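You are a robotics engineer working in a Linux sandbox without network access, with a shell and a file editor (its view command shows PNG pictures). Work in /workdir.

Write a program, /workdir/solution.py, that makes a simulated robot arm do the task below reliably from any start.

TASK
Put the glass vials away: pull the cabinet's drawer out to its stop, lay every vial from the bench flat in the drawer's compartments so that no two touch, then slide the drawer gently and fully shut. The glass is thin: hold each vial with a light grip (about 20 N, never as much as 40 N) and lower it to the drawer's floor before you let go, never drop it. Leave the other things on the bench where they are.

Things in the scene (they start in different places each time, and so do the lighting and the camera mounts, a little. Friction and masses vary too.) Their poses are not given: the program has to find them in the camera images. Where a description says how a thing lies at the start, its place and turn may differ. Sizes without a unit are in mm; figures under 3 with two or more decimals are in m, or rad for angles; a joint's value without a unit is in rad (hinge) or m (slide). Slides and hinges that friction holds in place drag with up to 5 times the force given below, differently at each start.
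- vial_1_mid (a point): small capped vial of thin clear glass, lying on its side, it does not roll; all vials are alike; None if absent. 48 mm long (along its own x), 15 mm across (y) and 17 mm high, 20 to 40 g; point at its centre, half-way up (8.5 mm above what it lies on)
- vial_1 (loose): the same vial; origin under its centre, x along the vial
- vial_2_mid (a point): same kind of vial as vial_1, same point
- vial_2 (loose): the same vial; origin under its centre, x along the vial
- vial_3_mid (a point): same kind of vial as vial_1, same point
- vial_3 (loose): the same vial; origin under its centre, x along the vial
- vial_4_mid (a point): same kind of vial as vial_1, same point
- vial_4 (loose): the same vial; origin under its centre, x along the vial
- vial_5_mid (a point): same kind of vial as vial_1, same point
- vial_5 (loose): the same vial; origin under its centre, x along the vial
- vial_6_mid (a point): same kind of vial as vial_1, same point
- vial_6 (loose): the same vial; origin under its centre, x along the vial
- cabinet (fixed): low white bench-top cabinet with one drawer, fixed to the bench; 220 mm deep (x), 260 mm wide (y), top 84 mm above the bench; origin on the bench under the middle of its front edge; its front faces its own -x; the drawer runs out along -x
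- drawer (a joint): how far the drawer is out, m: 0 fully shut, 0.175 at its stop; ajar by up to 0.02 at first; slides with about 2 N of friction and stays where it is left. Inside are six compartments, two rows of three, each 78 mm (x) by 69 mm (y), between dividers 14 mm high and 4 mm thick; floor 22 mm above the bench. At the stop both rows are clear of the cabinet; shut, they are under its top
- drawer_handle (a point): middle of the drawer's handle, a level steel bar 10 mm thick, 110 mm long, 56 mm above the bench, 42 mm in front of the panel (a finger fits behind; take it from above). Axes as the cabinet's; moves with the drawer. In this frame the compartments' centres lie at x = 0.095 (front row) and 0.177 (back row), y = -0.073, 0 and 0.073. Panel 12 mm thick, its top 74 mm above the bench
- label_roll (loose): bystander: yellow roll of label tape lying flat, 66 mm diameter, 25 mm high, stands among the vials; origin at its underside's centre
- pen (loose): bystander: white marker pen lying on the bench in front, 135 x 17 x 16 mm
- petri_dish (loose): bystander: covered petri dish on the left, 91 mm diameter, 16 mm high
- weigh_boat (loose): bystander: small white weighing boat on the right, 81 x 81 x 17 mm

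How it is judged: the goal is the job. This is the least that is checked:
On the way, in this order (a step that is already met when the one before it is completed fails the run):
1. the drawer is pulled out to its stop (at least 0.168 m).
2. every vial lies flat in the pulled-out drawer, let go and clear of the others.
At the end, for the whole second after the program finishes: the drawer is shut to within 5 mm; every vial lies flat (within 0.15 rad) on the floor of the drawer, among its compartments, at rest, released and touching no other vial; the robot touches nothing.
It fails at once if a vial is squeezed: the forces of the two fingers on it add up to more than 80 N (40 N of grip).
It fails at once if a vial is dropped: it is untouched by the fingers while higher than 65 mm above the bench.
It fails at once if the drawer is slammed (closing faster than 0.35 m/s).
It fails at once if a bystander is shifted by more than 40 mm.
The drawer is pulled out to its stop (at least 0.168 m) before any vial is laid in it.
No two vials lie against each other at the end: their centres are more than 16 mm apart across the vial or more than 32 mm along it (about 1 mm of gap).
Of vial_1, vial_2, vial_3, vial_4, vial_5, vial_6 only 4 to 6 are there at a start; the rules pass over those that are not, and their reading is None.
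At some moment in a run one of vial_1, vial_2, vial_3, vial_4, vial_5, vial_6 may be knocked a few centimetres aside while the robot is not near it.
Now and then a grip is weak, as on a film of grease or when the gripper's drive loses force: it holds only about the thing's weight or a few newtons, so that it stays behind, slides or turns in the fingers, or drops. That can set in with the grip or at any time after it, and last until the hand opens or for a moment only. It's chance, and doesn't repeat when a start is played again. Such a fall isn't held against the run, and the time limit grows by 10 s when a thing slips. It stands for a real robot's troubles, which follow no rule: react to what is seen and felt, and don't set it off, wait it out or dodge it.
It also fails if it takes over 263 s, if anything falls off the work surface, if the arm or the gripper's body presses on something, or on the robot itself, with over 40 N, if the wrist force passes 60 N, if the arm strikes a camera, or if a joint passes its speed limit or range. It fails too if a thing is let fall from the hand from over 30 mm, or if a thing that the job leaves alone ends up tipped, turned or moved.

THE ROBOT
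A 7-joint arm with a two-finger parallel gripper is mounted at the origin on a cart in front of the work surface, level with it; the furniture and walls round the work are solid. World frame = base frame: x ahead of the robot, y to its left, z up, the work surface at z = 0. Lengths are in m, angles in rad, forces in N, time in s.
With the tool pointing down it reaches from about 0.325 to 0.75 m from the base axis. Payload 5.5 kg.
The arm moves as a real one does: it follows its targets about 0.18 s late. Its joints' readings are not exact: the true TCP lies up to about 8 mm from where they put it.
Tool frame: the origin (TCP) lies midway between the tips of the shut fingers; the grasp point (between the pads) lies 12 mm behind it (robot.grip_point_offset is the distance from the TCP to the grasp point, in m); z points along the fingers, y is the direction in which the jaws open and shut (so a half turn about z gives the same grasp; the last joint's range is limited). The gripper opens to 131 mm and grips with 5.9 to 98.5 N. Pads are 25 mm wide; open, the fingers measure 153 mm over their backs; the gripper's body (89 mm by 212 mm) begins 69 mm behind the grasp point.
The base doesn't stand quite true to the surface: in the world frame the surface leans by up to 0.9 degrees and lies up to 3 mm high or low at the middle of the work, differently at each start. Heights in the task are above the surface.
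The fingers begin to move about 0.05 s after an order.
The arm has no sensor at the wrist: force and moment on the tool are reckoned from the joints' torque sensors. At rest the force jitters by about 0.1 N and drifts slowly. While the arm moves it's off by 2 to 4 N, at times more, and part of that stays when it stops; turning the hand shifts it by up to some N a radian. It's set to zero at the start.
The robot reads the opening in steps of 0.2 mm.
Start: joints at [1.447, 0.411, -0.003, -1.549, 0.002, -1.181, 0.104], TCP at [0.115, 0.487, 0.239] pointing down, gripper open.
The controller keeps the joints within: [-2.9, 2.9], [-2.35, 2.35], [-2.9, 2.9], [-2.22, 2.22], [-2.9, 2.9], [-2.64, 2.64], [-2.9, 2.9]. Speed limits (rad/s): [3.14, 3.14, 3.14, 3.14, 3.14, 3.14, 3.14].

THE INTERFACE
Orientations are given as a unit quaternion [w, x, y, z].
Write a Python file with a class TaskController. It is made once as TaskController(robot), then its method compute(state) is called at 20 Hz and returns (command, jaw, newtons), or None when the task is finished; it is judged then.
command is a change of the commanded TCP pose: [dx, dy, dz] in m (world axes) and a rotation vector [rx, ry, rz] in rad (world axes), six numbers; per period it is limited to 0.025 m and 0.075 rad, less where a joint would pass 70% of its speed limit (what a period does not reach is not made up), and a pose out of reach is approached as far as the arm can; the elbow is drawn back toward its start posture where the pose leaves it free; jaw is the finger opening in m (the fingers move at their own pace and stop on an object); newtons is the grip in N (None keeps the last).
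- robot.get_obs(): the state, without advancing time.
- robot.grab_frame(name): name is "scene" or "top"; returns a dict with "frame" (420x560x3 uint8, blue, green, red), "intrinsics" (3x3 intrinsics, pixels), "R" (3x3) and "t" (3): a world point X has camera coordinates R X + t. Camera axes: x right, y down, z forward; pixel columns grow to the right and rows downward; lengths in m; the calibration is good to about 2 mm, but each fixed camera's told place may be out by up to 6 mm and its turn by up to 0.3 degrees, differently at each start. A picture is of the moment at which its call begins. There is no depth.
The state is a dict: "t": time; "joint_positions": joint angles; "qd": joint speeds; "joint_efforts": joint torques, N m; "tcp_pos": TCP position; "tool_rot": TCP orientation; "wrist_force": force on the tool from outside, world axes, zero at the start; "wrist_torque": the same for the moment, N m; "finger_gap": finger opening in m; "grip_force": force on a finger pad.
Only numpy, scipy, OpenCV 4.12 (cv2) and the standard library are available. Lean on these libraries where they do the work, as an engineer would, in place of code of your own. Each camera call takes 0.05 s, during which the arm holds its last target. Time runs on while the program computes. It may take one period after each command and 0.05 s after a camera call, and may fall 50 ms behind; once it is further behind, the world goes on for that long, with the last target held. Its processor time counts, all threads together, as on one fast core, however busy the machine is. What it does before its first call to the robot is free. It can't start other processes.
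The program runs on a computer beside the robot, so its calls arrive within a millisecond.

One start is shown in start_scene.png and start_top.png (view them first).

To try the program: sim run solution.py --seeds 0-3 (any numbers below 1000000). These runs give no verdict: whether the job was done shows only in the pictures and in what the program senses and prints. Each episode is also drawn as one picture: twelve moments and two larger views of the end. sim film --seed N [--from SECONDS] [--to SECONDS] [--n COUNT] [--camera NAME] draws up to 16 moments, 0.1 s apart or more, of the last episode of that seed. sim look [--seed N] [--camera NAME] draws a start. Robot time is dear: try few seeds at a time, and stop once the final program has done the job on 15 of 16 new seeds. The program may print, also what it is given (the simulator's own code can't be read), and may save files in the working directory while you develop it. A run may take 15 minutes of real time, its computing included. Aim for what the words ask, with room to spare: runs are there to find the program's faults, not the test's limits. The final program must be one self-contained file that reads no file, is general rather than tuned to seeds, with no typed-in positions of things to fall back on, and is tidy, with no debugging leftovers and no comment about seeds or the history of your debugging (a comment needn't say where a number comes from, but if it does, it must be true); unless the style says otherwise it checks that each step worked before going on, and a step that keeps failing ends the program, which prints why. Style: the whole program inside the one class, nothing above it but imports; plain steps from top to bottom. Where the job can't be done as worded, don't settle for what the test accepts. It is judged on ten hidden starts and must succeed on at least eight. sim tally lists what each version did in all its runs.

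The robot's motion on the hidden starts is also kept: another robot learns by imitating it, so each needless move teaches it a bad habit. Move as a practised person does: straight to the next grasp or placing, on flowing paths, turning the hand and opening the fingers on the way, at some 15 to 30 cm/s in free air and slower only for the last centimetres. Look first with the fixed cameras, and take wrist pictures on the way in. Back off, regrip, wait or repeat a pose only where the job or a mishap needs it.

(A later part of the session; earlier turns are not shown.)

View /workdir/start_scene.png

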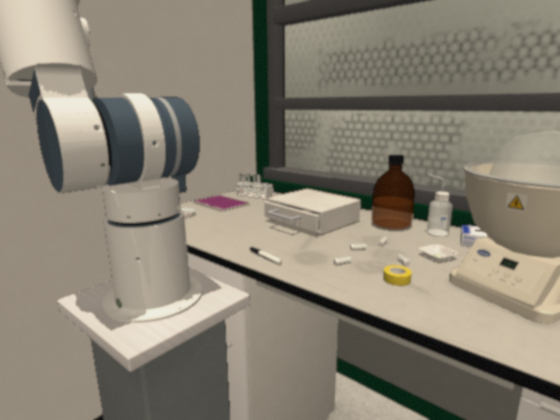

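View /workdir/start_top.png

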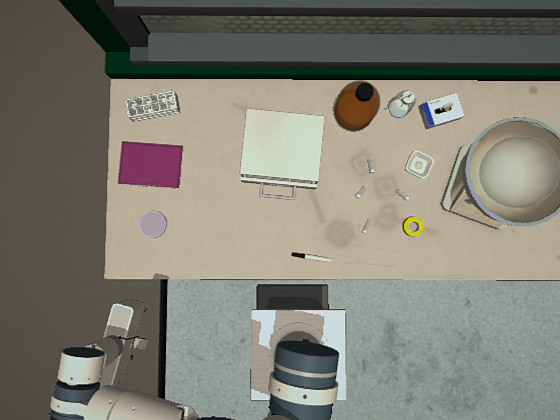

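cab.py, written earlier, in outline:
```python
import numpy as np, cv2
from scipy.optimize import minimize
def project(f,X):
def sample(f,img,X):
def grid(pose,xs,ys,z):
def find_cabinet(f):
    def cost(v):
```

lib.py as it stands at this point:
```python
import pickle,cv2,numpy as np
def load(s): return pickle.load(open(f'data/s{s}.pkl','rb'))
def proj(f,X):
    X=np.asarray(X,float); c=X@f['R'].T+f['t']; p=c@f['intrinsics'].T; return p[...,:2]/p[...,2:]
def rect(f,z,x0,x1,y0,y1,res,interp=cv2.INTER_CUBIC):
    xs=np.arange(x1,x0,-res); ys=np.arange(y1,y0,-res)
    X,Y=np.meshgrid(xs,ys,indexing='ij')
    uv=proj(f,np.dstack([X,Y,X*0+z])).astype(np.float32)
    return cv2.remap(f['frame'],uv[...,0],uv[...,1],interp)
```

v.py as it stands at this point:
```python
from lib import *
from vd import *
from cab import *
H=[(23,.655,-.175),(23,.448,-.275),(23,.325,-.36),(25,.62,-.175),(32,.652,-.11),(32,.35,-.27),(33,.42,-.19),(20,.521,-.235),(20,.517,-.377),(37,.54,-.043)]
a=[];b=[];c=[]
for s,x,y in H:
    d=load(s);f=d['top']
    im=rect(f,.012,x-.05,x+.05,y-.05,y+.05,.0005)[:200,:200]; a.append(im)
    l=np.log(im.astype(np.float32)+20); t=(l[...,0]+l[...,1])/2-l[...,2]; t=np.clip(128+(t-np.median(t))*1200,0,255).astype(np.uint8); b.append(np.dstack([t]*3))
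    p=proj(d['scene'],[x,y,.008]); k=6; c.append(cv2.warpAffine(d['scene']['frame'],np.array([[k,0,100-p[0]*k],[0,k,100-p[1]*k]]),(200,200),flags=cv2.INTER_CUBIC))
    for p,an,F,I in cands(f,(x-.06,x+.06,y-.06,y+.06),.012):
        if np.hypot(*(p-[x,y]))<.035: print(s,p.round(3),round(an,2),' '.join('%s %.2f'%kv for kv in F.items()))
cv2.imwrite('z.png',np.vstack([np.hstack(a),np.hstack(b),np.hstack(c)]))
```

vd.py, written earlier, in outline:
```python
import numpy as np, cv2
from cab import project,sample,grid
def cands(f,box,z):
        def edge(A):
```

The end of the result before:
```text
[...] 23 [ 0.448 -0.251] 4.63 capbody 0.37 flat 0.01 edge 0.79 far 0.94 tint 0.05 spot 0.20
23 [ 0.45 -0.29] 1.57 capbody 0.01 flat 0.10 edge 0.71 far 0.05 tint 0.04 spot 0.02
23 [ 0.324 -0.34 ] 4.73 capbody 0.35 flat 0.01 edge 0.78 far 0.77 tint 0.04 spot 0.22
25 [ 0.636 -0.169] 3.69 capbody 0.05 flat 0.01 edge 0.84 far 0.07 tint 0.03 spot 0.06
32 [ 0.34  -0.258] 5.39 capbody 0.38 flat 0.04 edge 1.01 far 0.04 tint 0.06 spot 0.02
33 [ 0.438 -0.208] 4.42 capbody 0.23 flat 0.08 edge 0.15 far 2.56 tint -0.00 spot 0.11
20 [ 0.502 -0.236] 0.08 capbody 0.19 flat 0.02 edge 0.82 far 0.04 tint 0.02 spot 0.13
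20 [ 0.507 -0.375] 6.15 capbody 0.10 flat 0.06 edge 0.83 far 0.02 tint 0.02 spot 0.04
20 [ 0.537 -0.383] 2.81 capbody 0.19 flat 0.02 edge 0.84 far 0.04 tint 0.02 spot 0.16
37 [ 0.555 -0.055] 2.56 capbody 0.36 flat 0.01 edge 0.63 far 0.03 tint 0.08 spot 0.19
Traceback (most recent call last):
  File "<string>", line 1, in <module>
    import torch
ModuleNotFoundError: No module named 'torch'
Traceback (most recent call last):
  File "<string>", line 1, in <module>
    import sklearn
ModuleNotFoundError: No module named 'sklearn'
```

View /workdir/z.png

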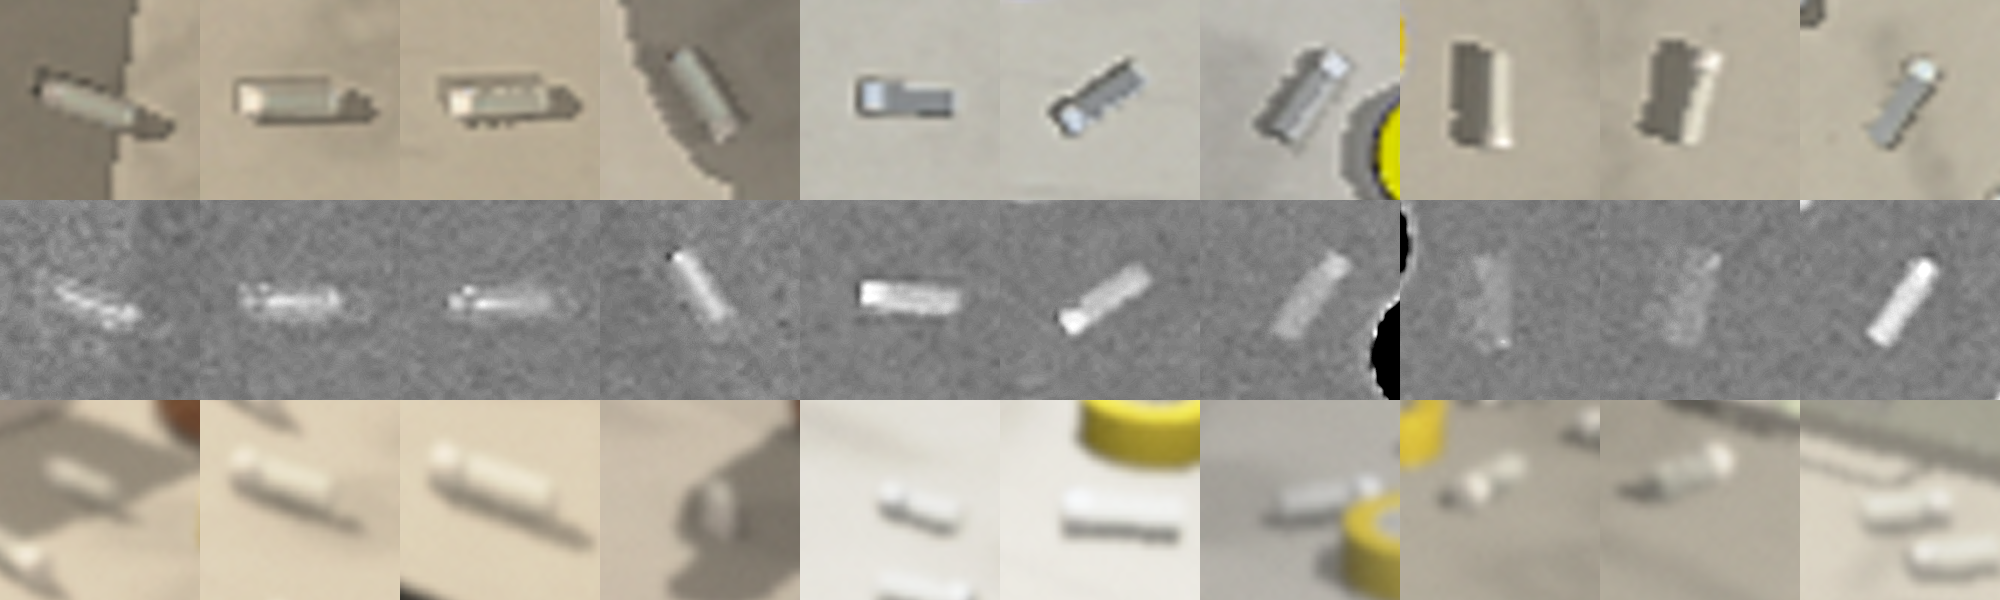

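```bash
cd /workdir; cat > vd2.py <<'E'
import numpy as np, cv2
from cab import project,sample,grid
def bar(u,v,l,w,soft=.003):
    return np.clip((l-abs(u))/soft+.5,0,1)*np.clip((w-abs(v))/soft+.5,0,1)
def kern(u,v):
    i=bar(u,v,.023,.0065); o=bar(u,v,.033,.017)-bar(u,v,.025,.009)
    return (i/i.sum((-2,-1),keepdims=True)-o/o.sum((-2,-1),keepdims=True)).astype(np.float32)
X,Y=np.meshgrid(*[np.arange(-12,13)*.003]*2,indexing='ij')
AN=np.arange(12)*np.pi/12
BANK=[kern(X*np.cos(a)+Y*np.sin(a),Y*np.cos(a)-X*np.sin(a)) for a in AN]
U,V=np.meshgrid(np.arange(-34,35)*.001,np.arange(-18,19)*.001,indexing='ij'); FINE=kern(U,V)
def cands(f,box,z,wl=.03):
    img=np.log(f['frame'].astype(np.float32)+20)
    lum=(img[...,0]+img[...,1])/2; tint=lum-img[...,2]+wl*lum
    g=grid((0,0,0),np.arange(box[0],box[1],.003),np.arange(box[2],box[3],.003),z)
    T=sample(f,tint,g); T=np.clip(T-np.median(T),-.03,.2)
    R=np.array([cv2.filter2D(T,-1,k) for k in BANK]); M=R.max(0)
    out=[]
    for i,j in np.argwhere((M==cv2.dilate(M,np.ones((7,7))))&(M>.007)):
        p=np.array([*g[i,j,:2],AN[R[:,i,j].argmax()]])
        G=grid(p,np.arange(-36,37,2)*.001,np.arange(-20,21,2)*.001,z); t=sample(f,tint,G)
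        bg=np.median(np.r_[t[:,:4].ravel(),t[:,-4:].ravel()]); t=t-bg
        con=min(t[8:15,8:13].mean(),t[15:22,8:13].mean(),t[22:29,8:13].mean())
        if con<.005: continue
        tb=cv2.blur(t,(3,3))
        ring=np.r_[tb[2:-2,2],tb[2:-2,-3],tb[2,2:-2],tb[-3,2:-2]]
        F=dict(M=M[i,j],con=con,ring=np.abs(ring).max()/con,ring85=np.percentile(np.abs(ring),85)/con)
        l=sample(f,lum,G); a,b,m=l[7:11,9:12].mean(),l[26:30,9:12].mean(),l[13:24,8:13].mean()
        F['cap']=max(a,b)-m; F['other']=min(a,b)-m; F['edge']=np.abs(np.diff(l[11:26,4:17].mean(0))).sum(); F['bg']=bg-np.median(sample(f,tint,g[::5,::5]))
        out.append((p,F,sample(f,f['frame'],G)))
    return out
E
cat > v.py <<'E'
from lib import *
from vd2 import *
import time
ims=[];X=[]
for s in range(42):
    f=load(s)['top'];t=time.time(); C=cands(f,(.27,.78,-.5,.4),.012); n=0
    for p,F,I in C:
        if F['edge']>.15 and (F['ring']<1 or F['cap']>.2 and F['ring85']<.6): X.append((-F['ring'],s,p,F,I))
print(time.time()-t)
X.sort(key=lambda x:x[0])
for _,s,p,F,I in X:
    im=cv2.resize(I,None,fx=3,fy=3,interpolation=cv2.INTER_CUBIC); cv2.putText(im,str(len(ims)),(0,12),0,.45,(0,0,255))
    if len(ims)<110: print(len(ims),s,p.round(2),' '.join('%s %.3f'%kv for kv in F.items()))
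    ims.append(im)
ims+=[ims[0]*0]*30
cv2.imwrite('z.png',np.vstack([np.hstack(ims[i*26:i*26+26]) for i in range(len(ims)//26)]))
E
python3 v.py
```

View /workdir/z.png

```text
0.17840003967285156
0 31 [0.59 0.12 1.83] M 0.025 con 0.022 ring 4.883 ring85 0.388 cap 0.231 other -0.089 edge 0.740 bg -0.000
1 22 [0.38 0.08 1.83] M 0.031 con 0.015 ring 3.674 ring85 0.354 cap 1.656 other -0.105 edge 3.233 bg -0.003
2 31 [0.62 0.1  0.  ] M 0.047 con 0.074 ring 2.638 ring85 0.488 cap 0.317 other 0.191 edge 1.978 bg 0.004
3 20 [0.35 0.04 1.31] M 0.034 con 0.032 ring 2.039 ring85 0.194 cap 0.824 other -0.934 edge 1.776 bg -0.001
4 25 [0.54 0.23 1.57] M 0.030 con 0.040 ring 1.785 ring85 0.147 cap 0.215 other 0.041 edge 1.152 bg -0.002
5 20 [0.6  0.22 1.83] M 0.027 con 0.027 ring 1.736 ring85 0.531 cap 0.433 other 0.239 edge 2.326 bg 0.025
6 14 [0.4  0.02 1.57] M 0.039 con 0.046 ring 1.688 ring85 0.097 cap 0.335 other 0.202 edge 3.619 bg -0.002
7 3 [0.32 0.08 2.09] M 0.029 con 0.027 ring 1.508 ring85 0.185 cap 0.593 other -0.061 edge 4.023 bg -0.000
8 30 [0.66 0.13 1.57] M 0.027 con 0.027 ring 1.502 ring85 0.437 cap 0.203 other 0.017 edge 1.534 bg 0.007
9 11 [0.6 0.2 0. ] M 0.043 con 0.052 ring 1.456 ring85 0.326 cap 0.204 other -0.253 edge 1.236 bg -0.003
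10 8 [0.53 0.16 1.57] M 0.075 con 0.088 ring 1.455 ring85 0.286 cap 0.206 other 0.099 edge 1.786 bg 0.003
11 0 [0.67 0.08 1.57] M 0.040 con 0.038 ring 1.396 ring85 0.571 cap 0.213 other -0.407 edge 2.366 bg 0.045
12 0 [0.42 0.03 1.83] M 0.030 con 0.025 ring 1.280 ring85 0.334 cap 1.088 other -0.683 edge 2.082 bg 0.000
13 29 [0.42 0.06 1.31] M 0.044 con 0.046 ring 1.279 ring85 0.111 cap 1.269 other -0.174 edge 3.579 bg -0.000
14 11 [0.4  0.03 2.09] M 0.031 con 0.037 ring 1.275 ring85 0.150 cap 1.945 other 0.023 edge 2.912 bg -0.000
15 23 [0.54 0.12 0.  ] M 0.045 con 0.055 ring 1.132 ring85 0.190 cap 0.222 other 0.040 edge 1.048 bg -0.000
16 24 [ 0.66 -0.12  1.31] M 0.052 con 0.047 ring 1.102 ring85 0.455 cap 0.257 other -0.107 edge 0.848 bg -0.004
17 2 [0.43 0.11 1.83] M 0.031 con 0.031 ring 1.048 ring85 0.140 cap 0.856 other -0.283 edge 3.839 bg 0.000
18 0 [0.68 0.16 1.57] M 0.041 con 0.037 ring 1.042 ring85 0.511 cap 0.253 other -0.270 edge 2.350 bg 0.049
19 20 [ 0.33 -0.02  1.31] M 0.034 con 0.041 ring 1.000 ring85 0.137 cap 0.046 other 0.004 edge 1.515 bg -0.000
20 18 [0.29 0.01 1.57] M 0.051 con 0.053 ring 1.000 ring85 0.095 cap 0.423 other -0.140 edge 3.982 bg -0.003
21 5 [0.68 0.05 0.  ] M 0.090 con 0.187 ring 0.999 ring85 0.974 cap 0.011 other -0.009 edge 0.350 bg 0.040
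22 1 [ 0.66 -0.36  2.88] M 0.034 con 0.037 ring 0.992 ring85 0.306 cap 0.049 other 0.005 edge 0.591 bg 0.024
23 23 [ 0.65 -0.42  0.  ] M 0.032 con 0.045 ring 0.980 ring85 0.778 cap 0.014 other 0.012 edge 0.727 bg 0.010
24 3 [0.32 0.06 2.09] M 0.029 con 0.029 ring 0.969 ring85 0.206 cap 1.002 other -0.811 edge 2.642 bg -0.000
25 30 [ 0.66 -0.37  0.79] M 0.021 con 0.026 ring 0.968 ring85 0.611 cap 0.026 other 0.003 edge 0.847 bg 0.015
26 22 [0.57 0.15 1.57] M 0.086 con 0.105 ring 0.965 ring85 0.051 cap 0.091 other -0.040 edge 1.032 bg -0.001
27 30 [0.61 0.17 0.  ] M 0.039 con 0.049 ring 0.961 ring85 0.221 cap 0.136 other 0.003 edge 1.060 bg -0.001
28 40 [ 0.32 -0.13  0.79] M 0.037 con 0.041 ring 0.937 ring85 0.120 cap 0.027 other 0.008 edge 1.339 bg -0.002
29 20 [ 0.65 -0.35  2.88] M 0.024 con 0.032 ring 0.930 ring85 0.524 cap 0.018 other 0.012 edge 0.857 bg 0.004
30 31 [0.6  0.21 0.  ] M 0.044 con 0.046 ring 0.918 ring85 0.680 cap 0.043 other -0.140 edge 1.585 bg 0.003
31 1 [0.46 0.02 1.83] M 0.020 con 0.026 ring 0.890 ring85 0.380 cap 0.050 other 0.047 edge 1.448 bg -0.001
32 26 [ 0.41 -0.02  1.57] M 0.038 con 0.038 ring 0.882 ring85 0.153 cap 0.115 other 0.023 edge 1.435 bg -0.000
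33 40 [ 0.61 -0.39  0.26] M 0.051 con 0.056 ring 0.851 ring85 0.491 cap 0.004 other -0.004 edge 0.703 bg 0.030
34 0 [0.41 0.05 1.83] M 0.033 con 0.034 ring 0.834 ring85 0.137 cap 1.382 other -0.207 edge 3.456 bg -0.001
35 20 [0.35 0.06 1.31] M 0.040 con 0.047 ring 0.782 ring85 0.087 cap 0.661 other -0.118 edge 3.581 bg 0.000
36 24 [ 0.59 -0.17  0.79] M 0.061 con 0.051 ring 0.627 ring85 0.483 cap 0.304 other -0.002 edge 0.721 bg -0.013
37 13 [ 0.64 -0.43  0.79] M 0.027 con 0.036 ring 0.612 ring85 0.325 cap 0.115 other 0.092 edge 0.877 bg 0.009
38 33 [ 0.68 -0.23  1.05] M 0.038 con 0.037 ring 0.487 ring85 0.172 cap 0.260 other -0.030 edge 0.705 bg -0.004
39 20 [ 0.52 -0.23  0.  ] M 0.024 con 0.025 ring 0.486 ring85 0.235 cap 0.094 other 0.036 edge 0.855 bg -0.002
40 24 [ 0.55 -0.26  2.36] M 0.079 con 0.090 ring 0.480 ring85 0.264 cap 0.407 other 0.041 edge 0.748 bg -0.037
41 1 [0.44 0.07 1.83] M 0.063 con 0.074 ring 0.426 ring85 0.060 cap 0.262 other -0.119 edge 3.693 bg -0.002
42 33 [ 0.53 -0.21  2.09] M 0.035 con 0.033 ring 0.425 ring85 0.167 cap 0.307 other 0.011 edge 0.641 bg 0.000
43 33 [ 0.42 -0.2   2.62] M 0.038 con 0.033 ring 0.406 ring85 0.249 cap 0.277 other 0.044 edge 0.622 bg -0.002
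44 33 [ 0.63 -0.16  1.31] M 0.040 con 0.035 ring 0.401 ring85 0.136 cap 0.338 other 0.038 edge 0.686 bg -0.003
45 20 [ 0.61 -0.26  1.31] M 0.025 con 0.023 ring 0.387 ring85 0.182 cap 0.339 other 0.142 edge 0.579 bg -0.003
46 23 [0.32 0.14 1.57] M 0.056 con 0.064 ring 0.363 ring85 0.089 cap 0.239 other 0.104 edge 3.526 bg 0.003
47 24 [ 0.61 -0.09  1.83] M 0.050 con 0.049 ring 0.346 ring85 0.218 cap 0.366 other -0.006 edge 1.238 bg 0.001
48 13 [ 0.53 -0.24  1.83] M 0.029 con 0.030 ring 0.344 ring85 0.177 cap 0.287 other 0.148 edge 0.693 bg 0.001
49 13 [ 0.55 -0.17  0.  ] M 0.027 con 0.025 ring 0.341 ring85 0.130 cap 0.301 other 0.067 edge 0.587 bg 0.003
50 30 [ 0.64 -0.2   1.57] M 0.034 con 0.033 ring 0.334 ring85 0.140 cap 0.240 other -0.103 edge 1.144 bg -0.003
51 30 [ 0.57 -0.4   2.36] M 0.037 con 0.036 ring 0.327 ring85 0.107 cap 0.301 other 0.116 edge 0.935 bg -0.001
52 20 [ 0.46 -0.14  0.52] M 0.027 con 0.025 ring 0.327 ring85 0.178 cap 0.292 other -0.183 edge 0.923 bg -0.001
53 0 [ 0.64 -0.15  1.83] M 0.032 con 0.034 ring 0.326 ring85 0.092 cap 0.344 other -0.055 edge 0.863 bg -0.004
54 1 [ 0.45 -0.37  1.31] M 0.045 con 0.037 ring 0.322 ring85 0.165 cap 0.235 other 0.101 edge 1.083 bg 0.001
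55 24 [ 0.47 -0.06  0.26] M 0.069 con 0.071 ring 0.319 ring85 0.232 cap 0.402 other 0.099 edge 0.758 bg -0.020
56 41 [ 0.66 -0.14  1.83] M 0.032 con 0.031 ring 0.319 ring85 0.138 cap 0.351 other 0.030 edge 0.887 bg -0.000
57 0 [ 0.43 -0.13  1.31] M 0.033 con 0.030 ring 0.314 ring85 0.189 cap 0.368 other 0.041 edge 0.548 bg -0.003
58 0 [ 0.55 -0.03  2.62] M 0.031 con 0.026 ring 0.306 ring85 0.127 cap 0.349 other 0.008 edge 0.718 bg -0.001
59 28 [ 0.46 -0.08  1.57] M 0.035 con 0.040 ring 0.304 ring85 0.143 cap 0.308 other 0.017 edge 0.816 bg -0.002
60 10 [ 0.59 -0.19  0.79] M 0.035 con 0.029 ring 0.300 ring85 0.163 cap 0.283 other 0.051 edge 0.616 bg -0.001
61 13 [ 0.68 -0.2   0.  ] M 0.031 con 0.032 ring 0.300 ring85 0.167 cap 0.400 other 0.010 edge 0.628 bg -0.004
62 18 [ 0.44 -0.12  1.31] M 0.037 con 0.032 ring 0.299 ring85 0.144 cap 0.316 other 0.042 edge 0.573 bg -0.003
63 41 [ 0.53 -0.36  1.83] M 0.026 con 0.025 ring 0.298 ring85 0.210 cap 0.357 other 0.054 edge 0.583 bg -0.001
64 11 [ 0.61 -0.31  1.05] M 0.034 con 0.035 ring 0.291 ring85 0.129 cap 0.113 other 0.027 edge 1.056 bg -0.002
65 0 [ 0.47 -0.36  2.09] M 0.034 con 0.034 ring 0.289 ring85 0.190 cap 0.290 other 0.003 edge 0.533 bg -0.002
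66 28 [ 0.61 -0.13  2.36] M 0.035 con 0.036 ring 0.286 ring85 0.117 cap 0.298 other 0.139 edge 0.684 bg -0.001
67 41 [ 0.54 -0.2   0.26] M 0.028 con 0.028 ring 0.285 ring85 0.159 cap 0.272 other -0.012 edge 0.509 bg -0.001
68 18 [ 0.57 -0.24  1.31] M 0.038 con 0.038 ring 0.284 ring85 0.129 cap 0.372 other 0.022 edge 0.873 bg -0.003
69 11 [ 0.45 -0.26  0.  ] M 0.044 con 0.043 ring 0.284 ring85 0.127 cap 0.299 other 0.027 edge 0.835 bg -0.001
70 18 [ 0.67 -0.17  0.  ] M 0.033 con 0.035 ring 0.278 ring85 0.110 cap 0.266 other 0.029 edge 0.404 bg -0.003
71 3 [ 0.5  -0.35  2.09] M 0.032 con 0.030 ring 0.277 ring85 0.143 cap 0.349 other -0.005 edge 0.867 bg -0.002
72 0 [ 0.54 -0.18  1.31] M 0.030 con 0.027 ring 0.275 ring85 0.120 cap 0.316 other 0.056 edge 0.532 bg 0.001
73 33 [ 0.5  -0.28  0.26] M 0.038 con 0.035 ring 0.270 ring85 0.122 cap 0.235 other 0.069 edge 0.610 bg -0.003
74 3 [ 0.59 -0.36  2.88] M 0.029 con 0.027 ring 0.267 ring85 0.104 cap 0.243 other 0.020 edge 0.616 bg -0.000
75 28 [ 0.46 -0.26  1.57] M 0.039 con 0.039 ring 0.264 ring85 0.156 cap 0.423 other 0.048 edge 1.065 bg -0.003
76 10 [ 0.42 -0.18  1.83] M 0.039 con 0.043 ring 0.263 ring85 0.115 cap 0.257 other -0.006 edge 0.500 bg -0.002
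77 41 [ 0.41 -0.33  2.62] M 0.026 con 0.026 ring 0.263 ring85 0.158 cap 0.249 other 0.056 edge 0.390 bg -0.002
78 14 [ 0.41 -0.19  0.26] M 0.040 con 0.042 ring 0.262 ring85 0.074 cap 0.310 other 0.016 edge 0.541 bg -0.002
79 10 [ 0.69 -0.14  1.31] M 0.039 con 0.036 ring 0.261 ring85 0.104 cap 0.255 other 0.040 edge 0.687 bg -0.003
80 20 [ 0.52 -0.38  2.88] M 0.023 con 0.027 ring 0.257 ring85 0.162 cap 0.148 other 0.071 edge 0.836 bg -0.003
81 30 [ 0.39 -0.25  2.88] M 0.034 con 0.032 ring 0.253 ring85 0.151 cap 0.151 other 0.096 edge 0.905 bg 0.000
82 20 [ 0.65 -0.18  2.62] M 0.031 con 0.031 ring 0.251 ring85 0.131 cap 0.084 other -0.102 edge 1.087 bg -0.003
83 3 [ 0.59 -0.21  2.62] M 0.032 con 0.031 ring 0.248 ring85 0.120 cap 0.398 other 0.053 edge 0.765 bg -0.001
84 0 [ 0.65 -0.27  2.36] M 0.032 con 0.031 ring 0.245 ring85 0.161 cap 0.328 other 0.010 edge 0.868 bg -0.001
85 13 [ 0.38 -0.42  0.52] M 0.030 con 0.031 ring 0.245 ring85 0.146 cap 0.375 other -0.034 edge 0.757 bg -0.001
86 23 [ 0.65 -0.17  1.31] M 0.040 con 0.039 ring 0.242 ring85 0.175 cap 0.045 other -0.007 edge 0.846 bg -0.000
87 18 [ 0.59 -0.09  0.79] M 0.034 con 0.036 ring 0.239 ring85 0.147 cap 0.329 other 0.011 edge 0.809 bg -0.001
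88 14 [ 0.56 -0.3   0.79] M 0.043 con 0.046 ring 0.239 ring85 0.115 cap 0.328 other -0.033 edge 0.897 bg -0.003
89 14 [ 0.7  -0.12  0.79] M 0.037 con 0.039 ring 0.237 ring85 0.127 cap 0.315 other 0.025 edge 0.707 bg -0.000
90 32 [ 0.46 -0.1   2.88] M 0.058 con 0.054 ring 0.235 ring85 0.095 cap 0.343 other -0.019 edge 0.789 bg -0.002
91 23 [ 0.45 -0.27  1.57] M 0.041 con 0.041 ring 0.227 ring85 0.147 cap 0.312 other 0.050 edge 0.770 bg -0.001
92 14 [ 0.53 -0.21  2.09] M 0.040 con 0.041 ring 0.224 ring85 0.105 cap 0.293 other -0.041 edge 0.773 bg -0.001
93 41 [ 0.42 -0.09  0.26] M 0.037 con 0.036 ring 0.224 ring85 0.124 cap 0.382 other 0.002 edge 0.499 bg -0.003
94 1 [ 0.53 -0.21  0.  ] M 0.041 con 0.035 ring 0.222 ring85 0.120 cap 0.242 other 0.049 edge 0.687 bg 0.002
95 32 [ 0.45 -0.35  0.79] M 0.057 con 0.054 ring 0.218 ring85 0.093 cap 0.356 other 0.061 edge 0.814 bg -0.003
96 30 [ 0.59 -0.13  1.83] M 0.033 con 0.037 ring 0.214 ring85 0.126 cap 0.322 other 0.009 edge 0.750 bg 0.001
97 40 [ 0.39 -0.19  1.83] M 0.051 con 0.051 ring 0.213 ring85 0.067 cap 0.391 other 0.052 edge 0.597 bg -0.002
98 25 [ 0.42 -0.21  2.36] M 0.051 con 0.054 ring 0.211 ring85 0.083 cap 0.279 other 0.081 edge 0.547 bg -0.003
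99 29 [ 0.47 -0.37  2.36] M 0.052 con 0.058 ring 0.210 ring85 0.076 cap 0.309 other 0.010 edge 0.652 bg -0.000
100 41 [ 0.44 -0.16  1.83] M 0.033 con 0.037 ring 0.210 ring85 0.112 cap 0.366 other 0.075 edge 0.708 bg -0.003
101 11 [ 0.53 -0.27  2.88] M 0.049 con 0.052 ring 0.209 ring85 0.099 cap 0.180 other -0.089 edge 0.757 bg -0.004
102 23 [ 0.55 -0.41  1.83] M 0.040 con 0.043 ring 0.209 ring85 0.137 cap 0.331 other 0.017 edge 0.738 bg -0.002
103 10 [ 0.58 -0.27  0.52] M 0.040 con 0.043 ring 0.198 ring85 0.122 cap 0.249 other 0.034 edge 0.870 bg -0.002
104 26 [ 0.48 -0.09  1.83] M 0.044 con 0.047 ring 0.190 ring85 0.100 cap 0.281 other -0.006 edge 0.463 bg -0.000
105 21 [ 0.32 -0.35  0.52] M 0.060 con 0.071 ring 0.189 ring85 0.068 cap 0.253 other -0.034 edge 0.818 bg -0.001
106 32 [ 0.35 -0.27  2.09] M 0.051 con 0.050 ring 0.186 ring85 0.067 cap 0.340 other 0.074 edge 0.982 bg 0.001
107 26 [ 0.44 -0.29  2.62] M 0.045 con 0.052 ring 0.186 ring85 0.096 cap 0.241 other -0.023 edge 0.518 bg -0.004
108 23 [ 0.54 -0.19  1.05] M 0.044 con 0.048 ring 0.183 ring85 0.072 cap 0.342 other 0.088 edge 0.652 bg -0.002
109 11 [ 0.4  -0.32  2.36] M 0.047 con 0.043 ring 0.182 ring85 0.120 cap 0.147 other 0.061 edge 0.752 bg -0.001
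```

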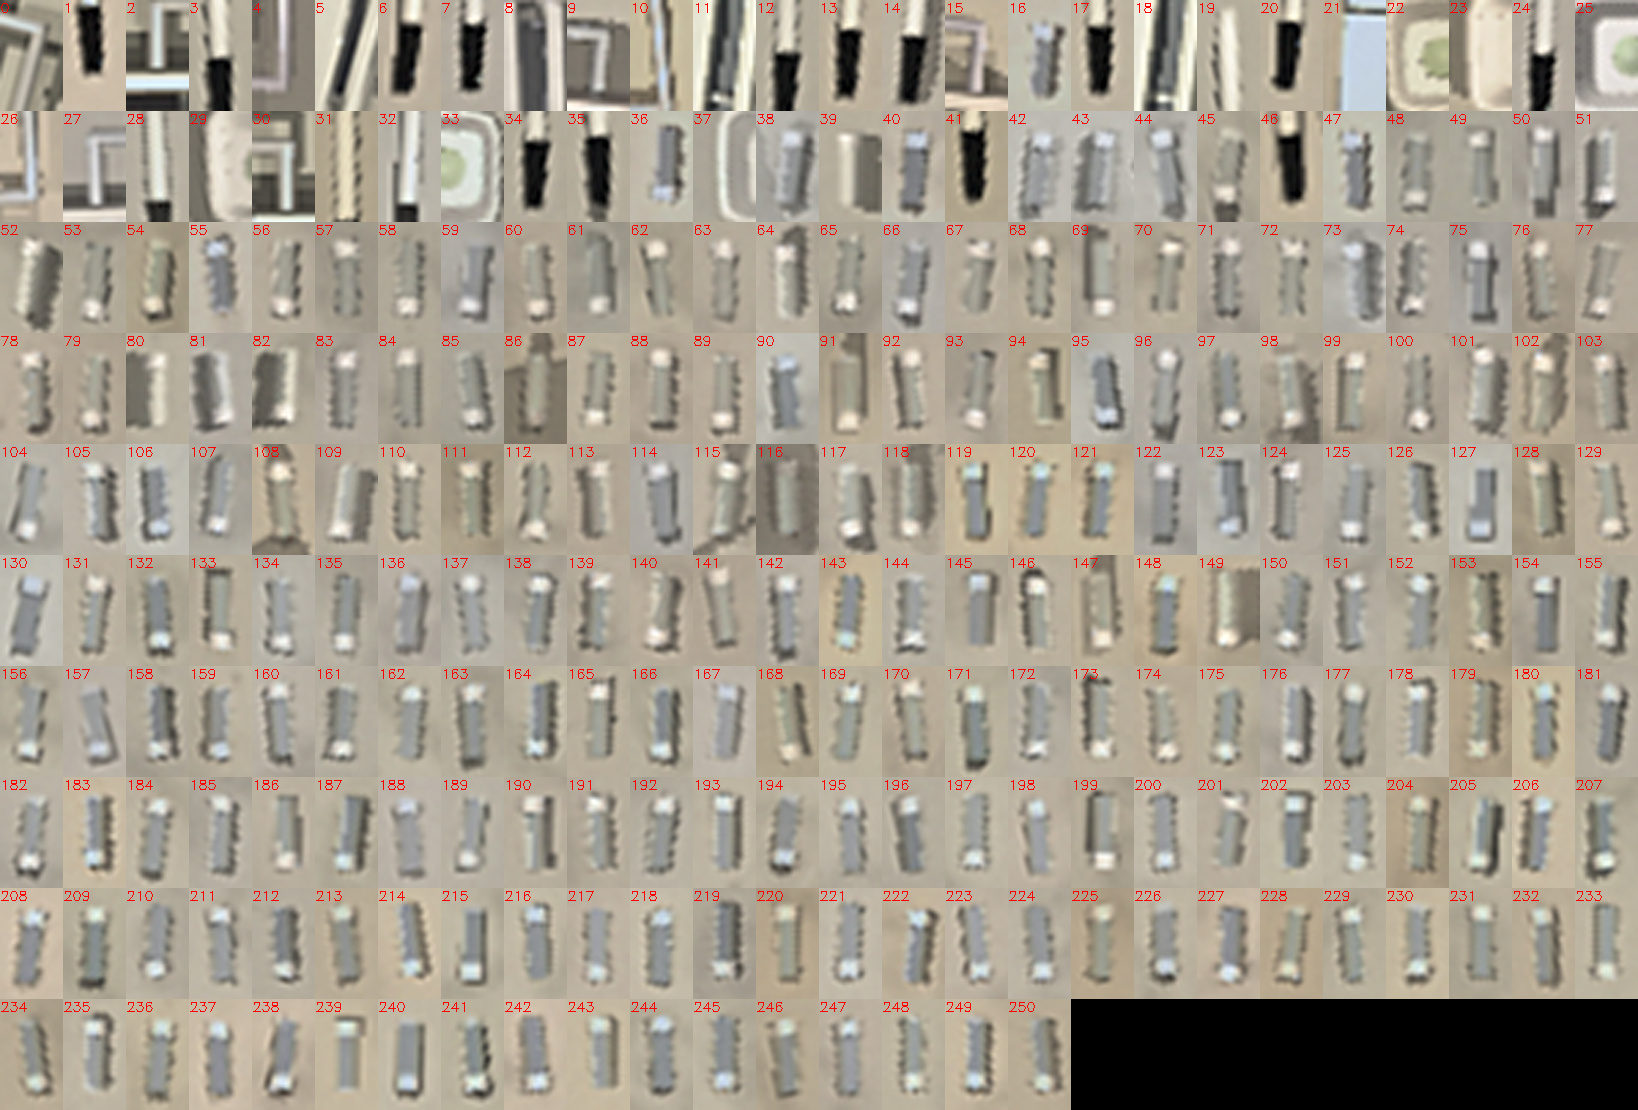

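```bash
cd /workdir; cat > v.py <<'E'
from lib import *
from cab import *
ims=[]
disc=lambda n: cv2.getStructuringElement(cv2.MORPH_ELLIPSE,(n,n))
for s in (0,4,6,8,11,13,20,23,24,25,30,33):
    f=load(s)['top']
    g=grid((0,0,0),np.arange(.95,.25,-.003),np.arange(.05,-.75,-.003),.06)
    im=sample(f,f['frame'],g); l=np.log(im.astype(np.float32)+20); lum=(l[...,0]+l[...,1])/2; t=lum-l[...,2]; c=l[...,0]-l[...,1]
    t=cv2.GaussianBlur(t,(0,0),1);c=cv2.GaussianBlur(c,(0,0),1)
    tb=np.median(t[80:200,30:140]); cb=np.median(c[80:200,30:140]); lb=np.median(lum[80:200,30:140])
    v=np.clip(128+np.dstack([(t-tb)*1500,(c-cb)*1500,(lum-lb)*200]),0,255).astype(np.uint8)
    ims+= [im[:233,:266],v[:233,:266]]
cv2.imwrite('z.png',np.vstack([np.hstack(ims[i*6:i*6+6]) for i in range(4)]))
d=load(0); im=d['scene']['frame'].copy(); im=cv2.resize(im,None,fx=2,fy=2)
f=d['top']; from vd import unproject
print(cv2.HoughCircles(cv2.cvtColor(f['frame'],6),cv2.HOUGH_GRADIENT,1,50,param1=80,param2=40,minRadius=45,maxRadius=60))
C=cv2.HoughCircles(cv2.cvtColor(f['frame'],6),cv2.HOUGH_GRADIENT,1,50,param1=80,param2=40,minRadius=45,maxRadius=60)[0]; C=C[C[:,0].argmax()]
th=np.linspace(0,6.28,60)
for h,col in((.2,(0,0,255)),(.25,(0,255,0)),(.3,(255,0,0))):
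    P=unproject(f,C[:2]+C[2]*np.c_[np.cos(th),np.sin(th)],h); print(h,P.mean(0),P[:,1].max())
    cv2.polylines(im,[(proj(d['scene'],P)*2).astype(np.int32)],True,col)
cv2.imwrite('z2.png',im)
E
python3 v.py
```

View /workdir/z.png

View /workdir/z2.png

```text
Traceback (most recent call last):
  File "/workdir/v.py", line 15, in <module>
    f=d['top']; from vd import unproject
                ^^^^^^^^^^^^^^^^^^^^^^^^
ImportError: cannot import name 'unproject' from 'vd' (/workdir/vd.py). Did you mean: 'project'?
```

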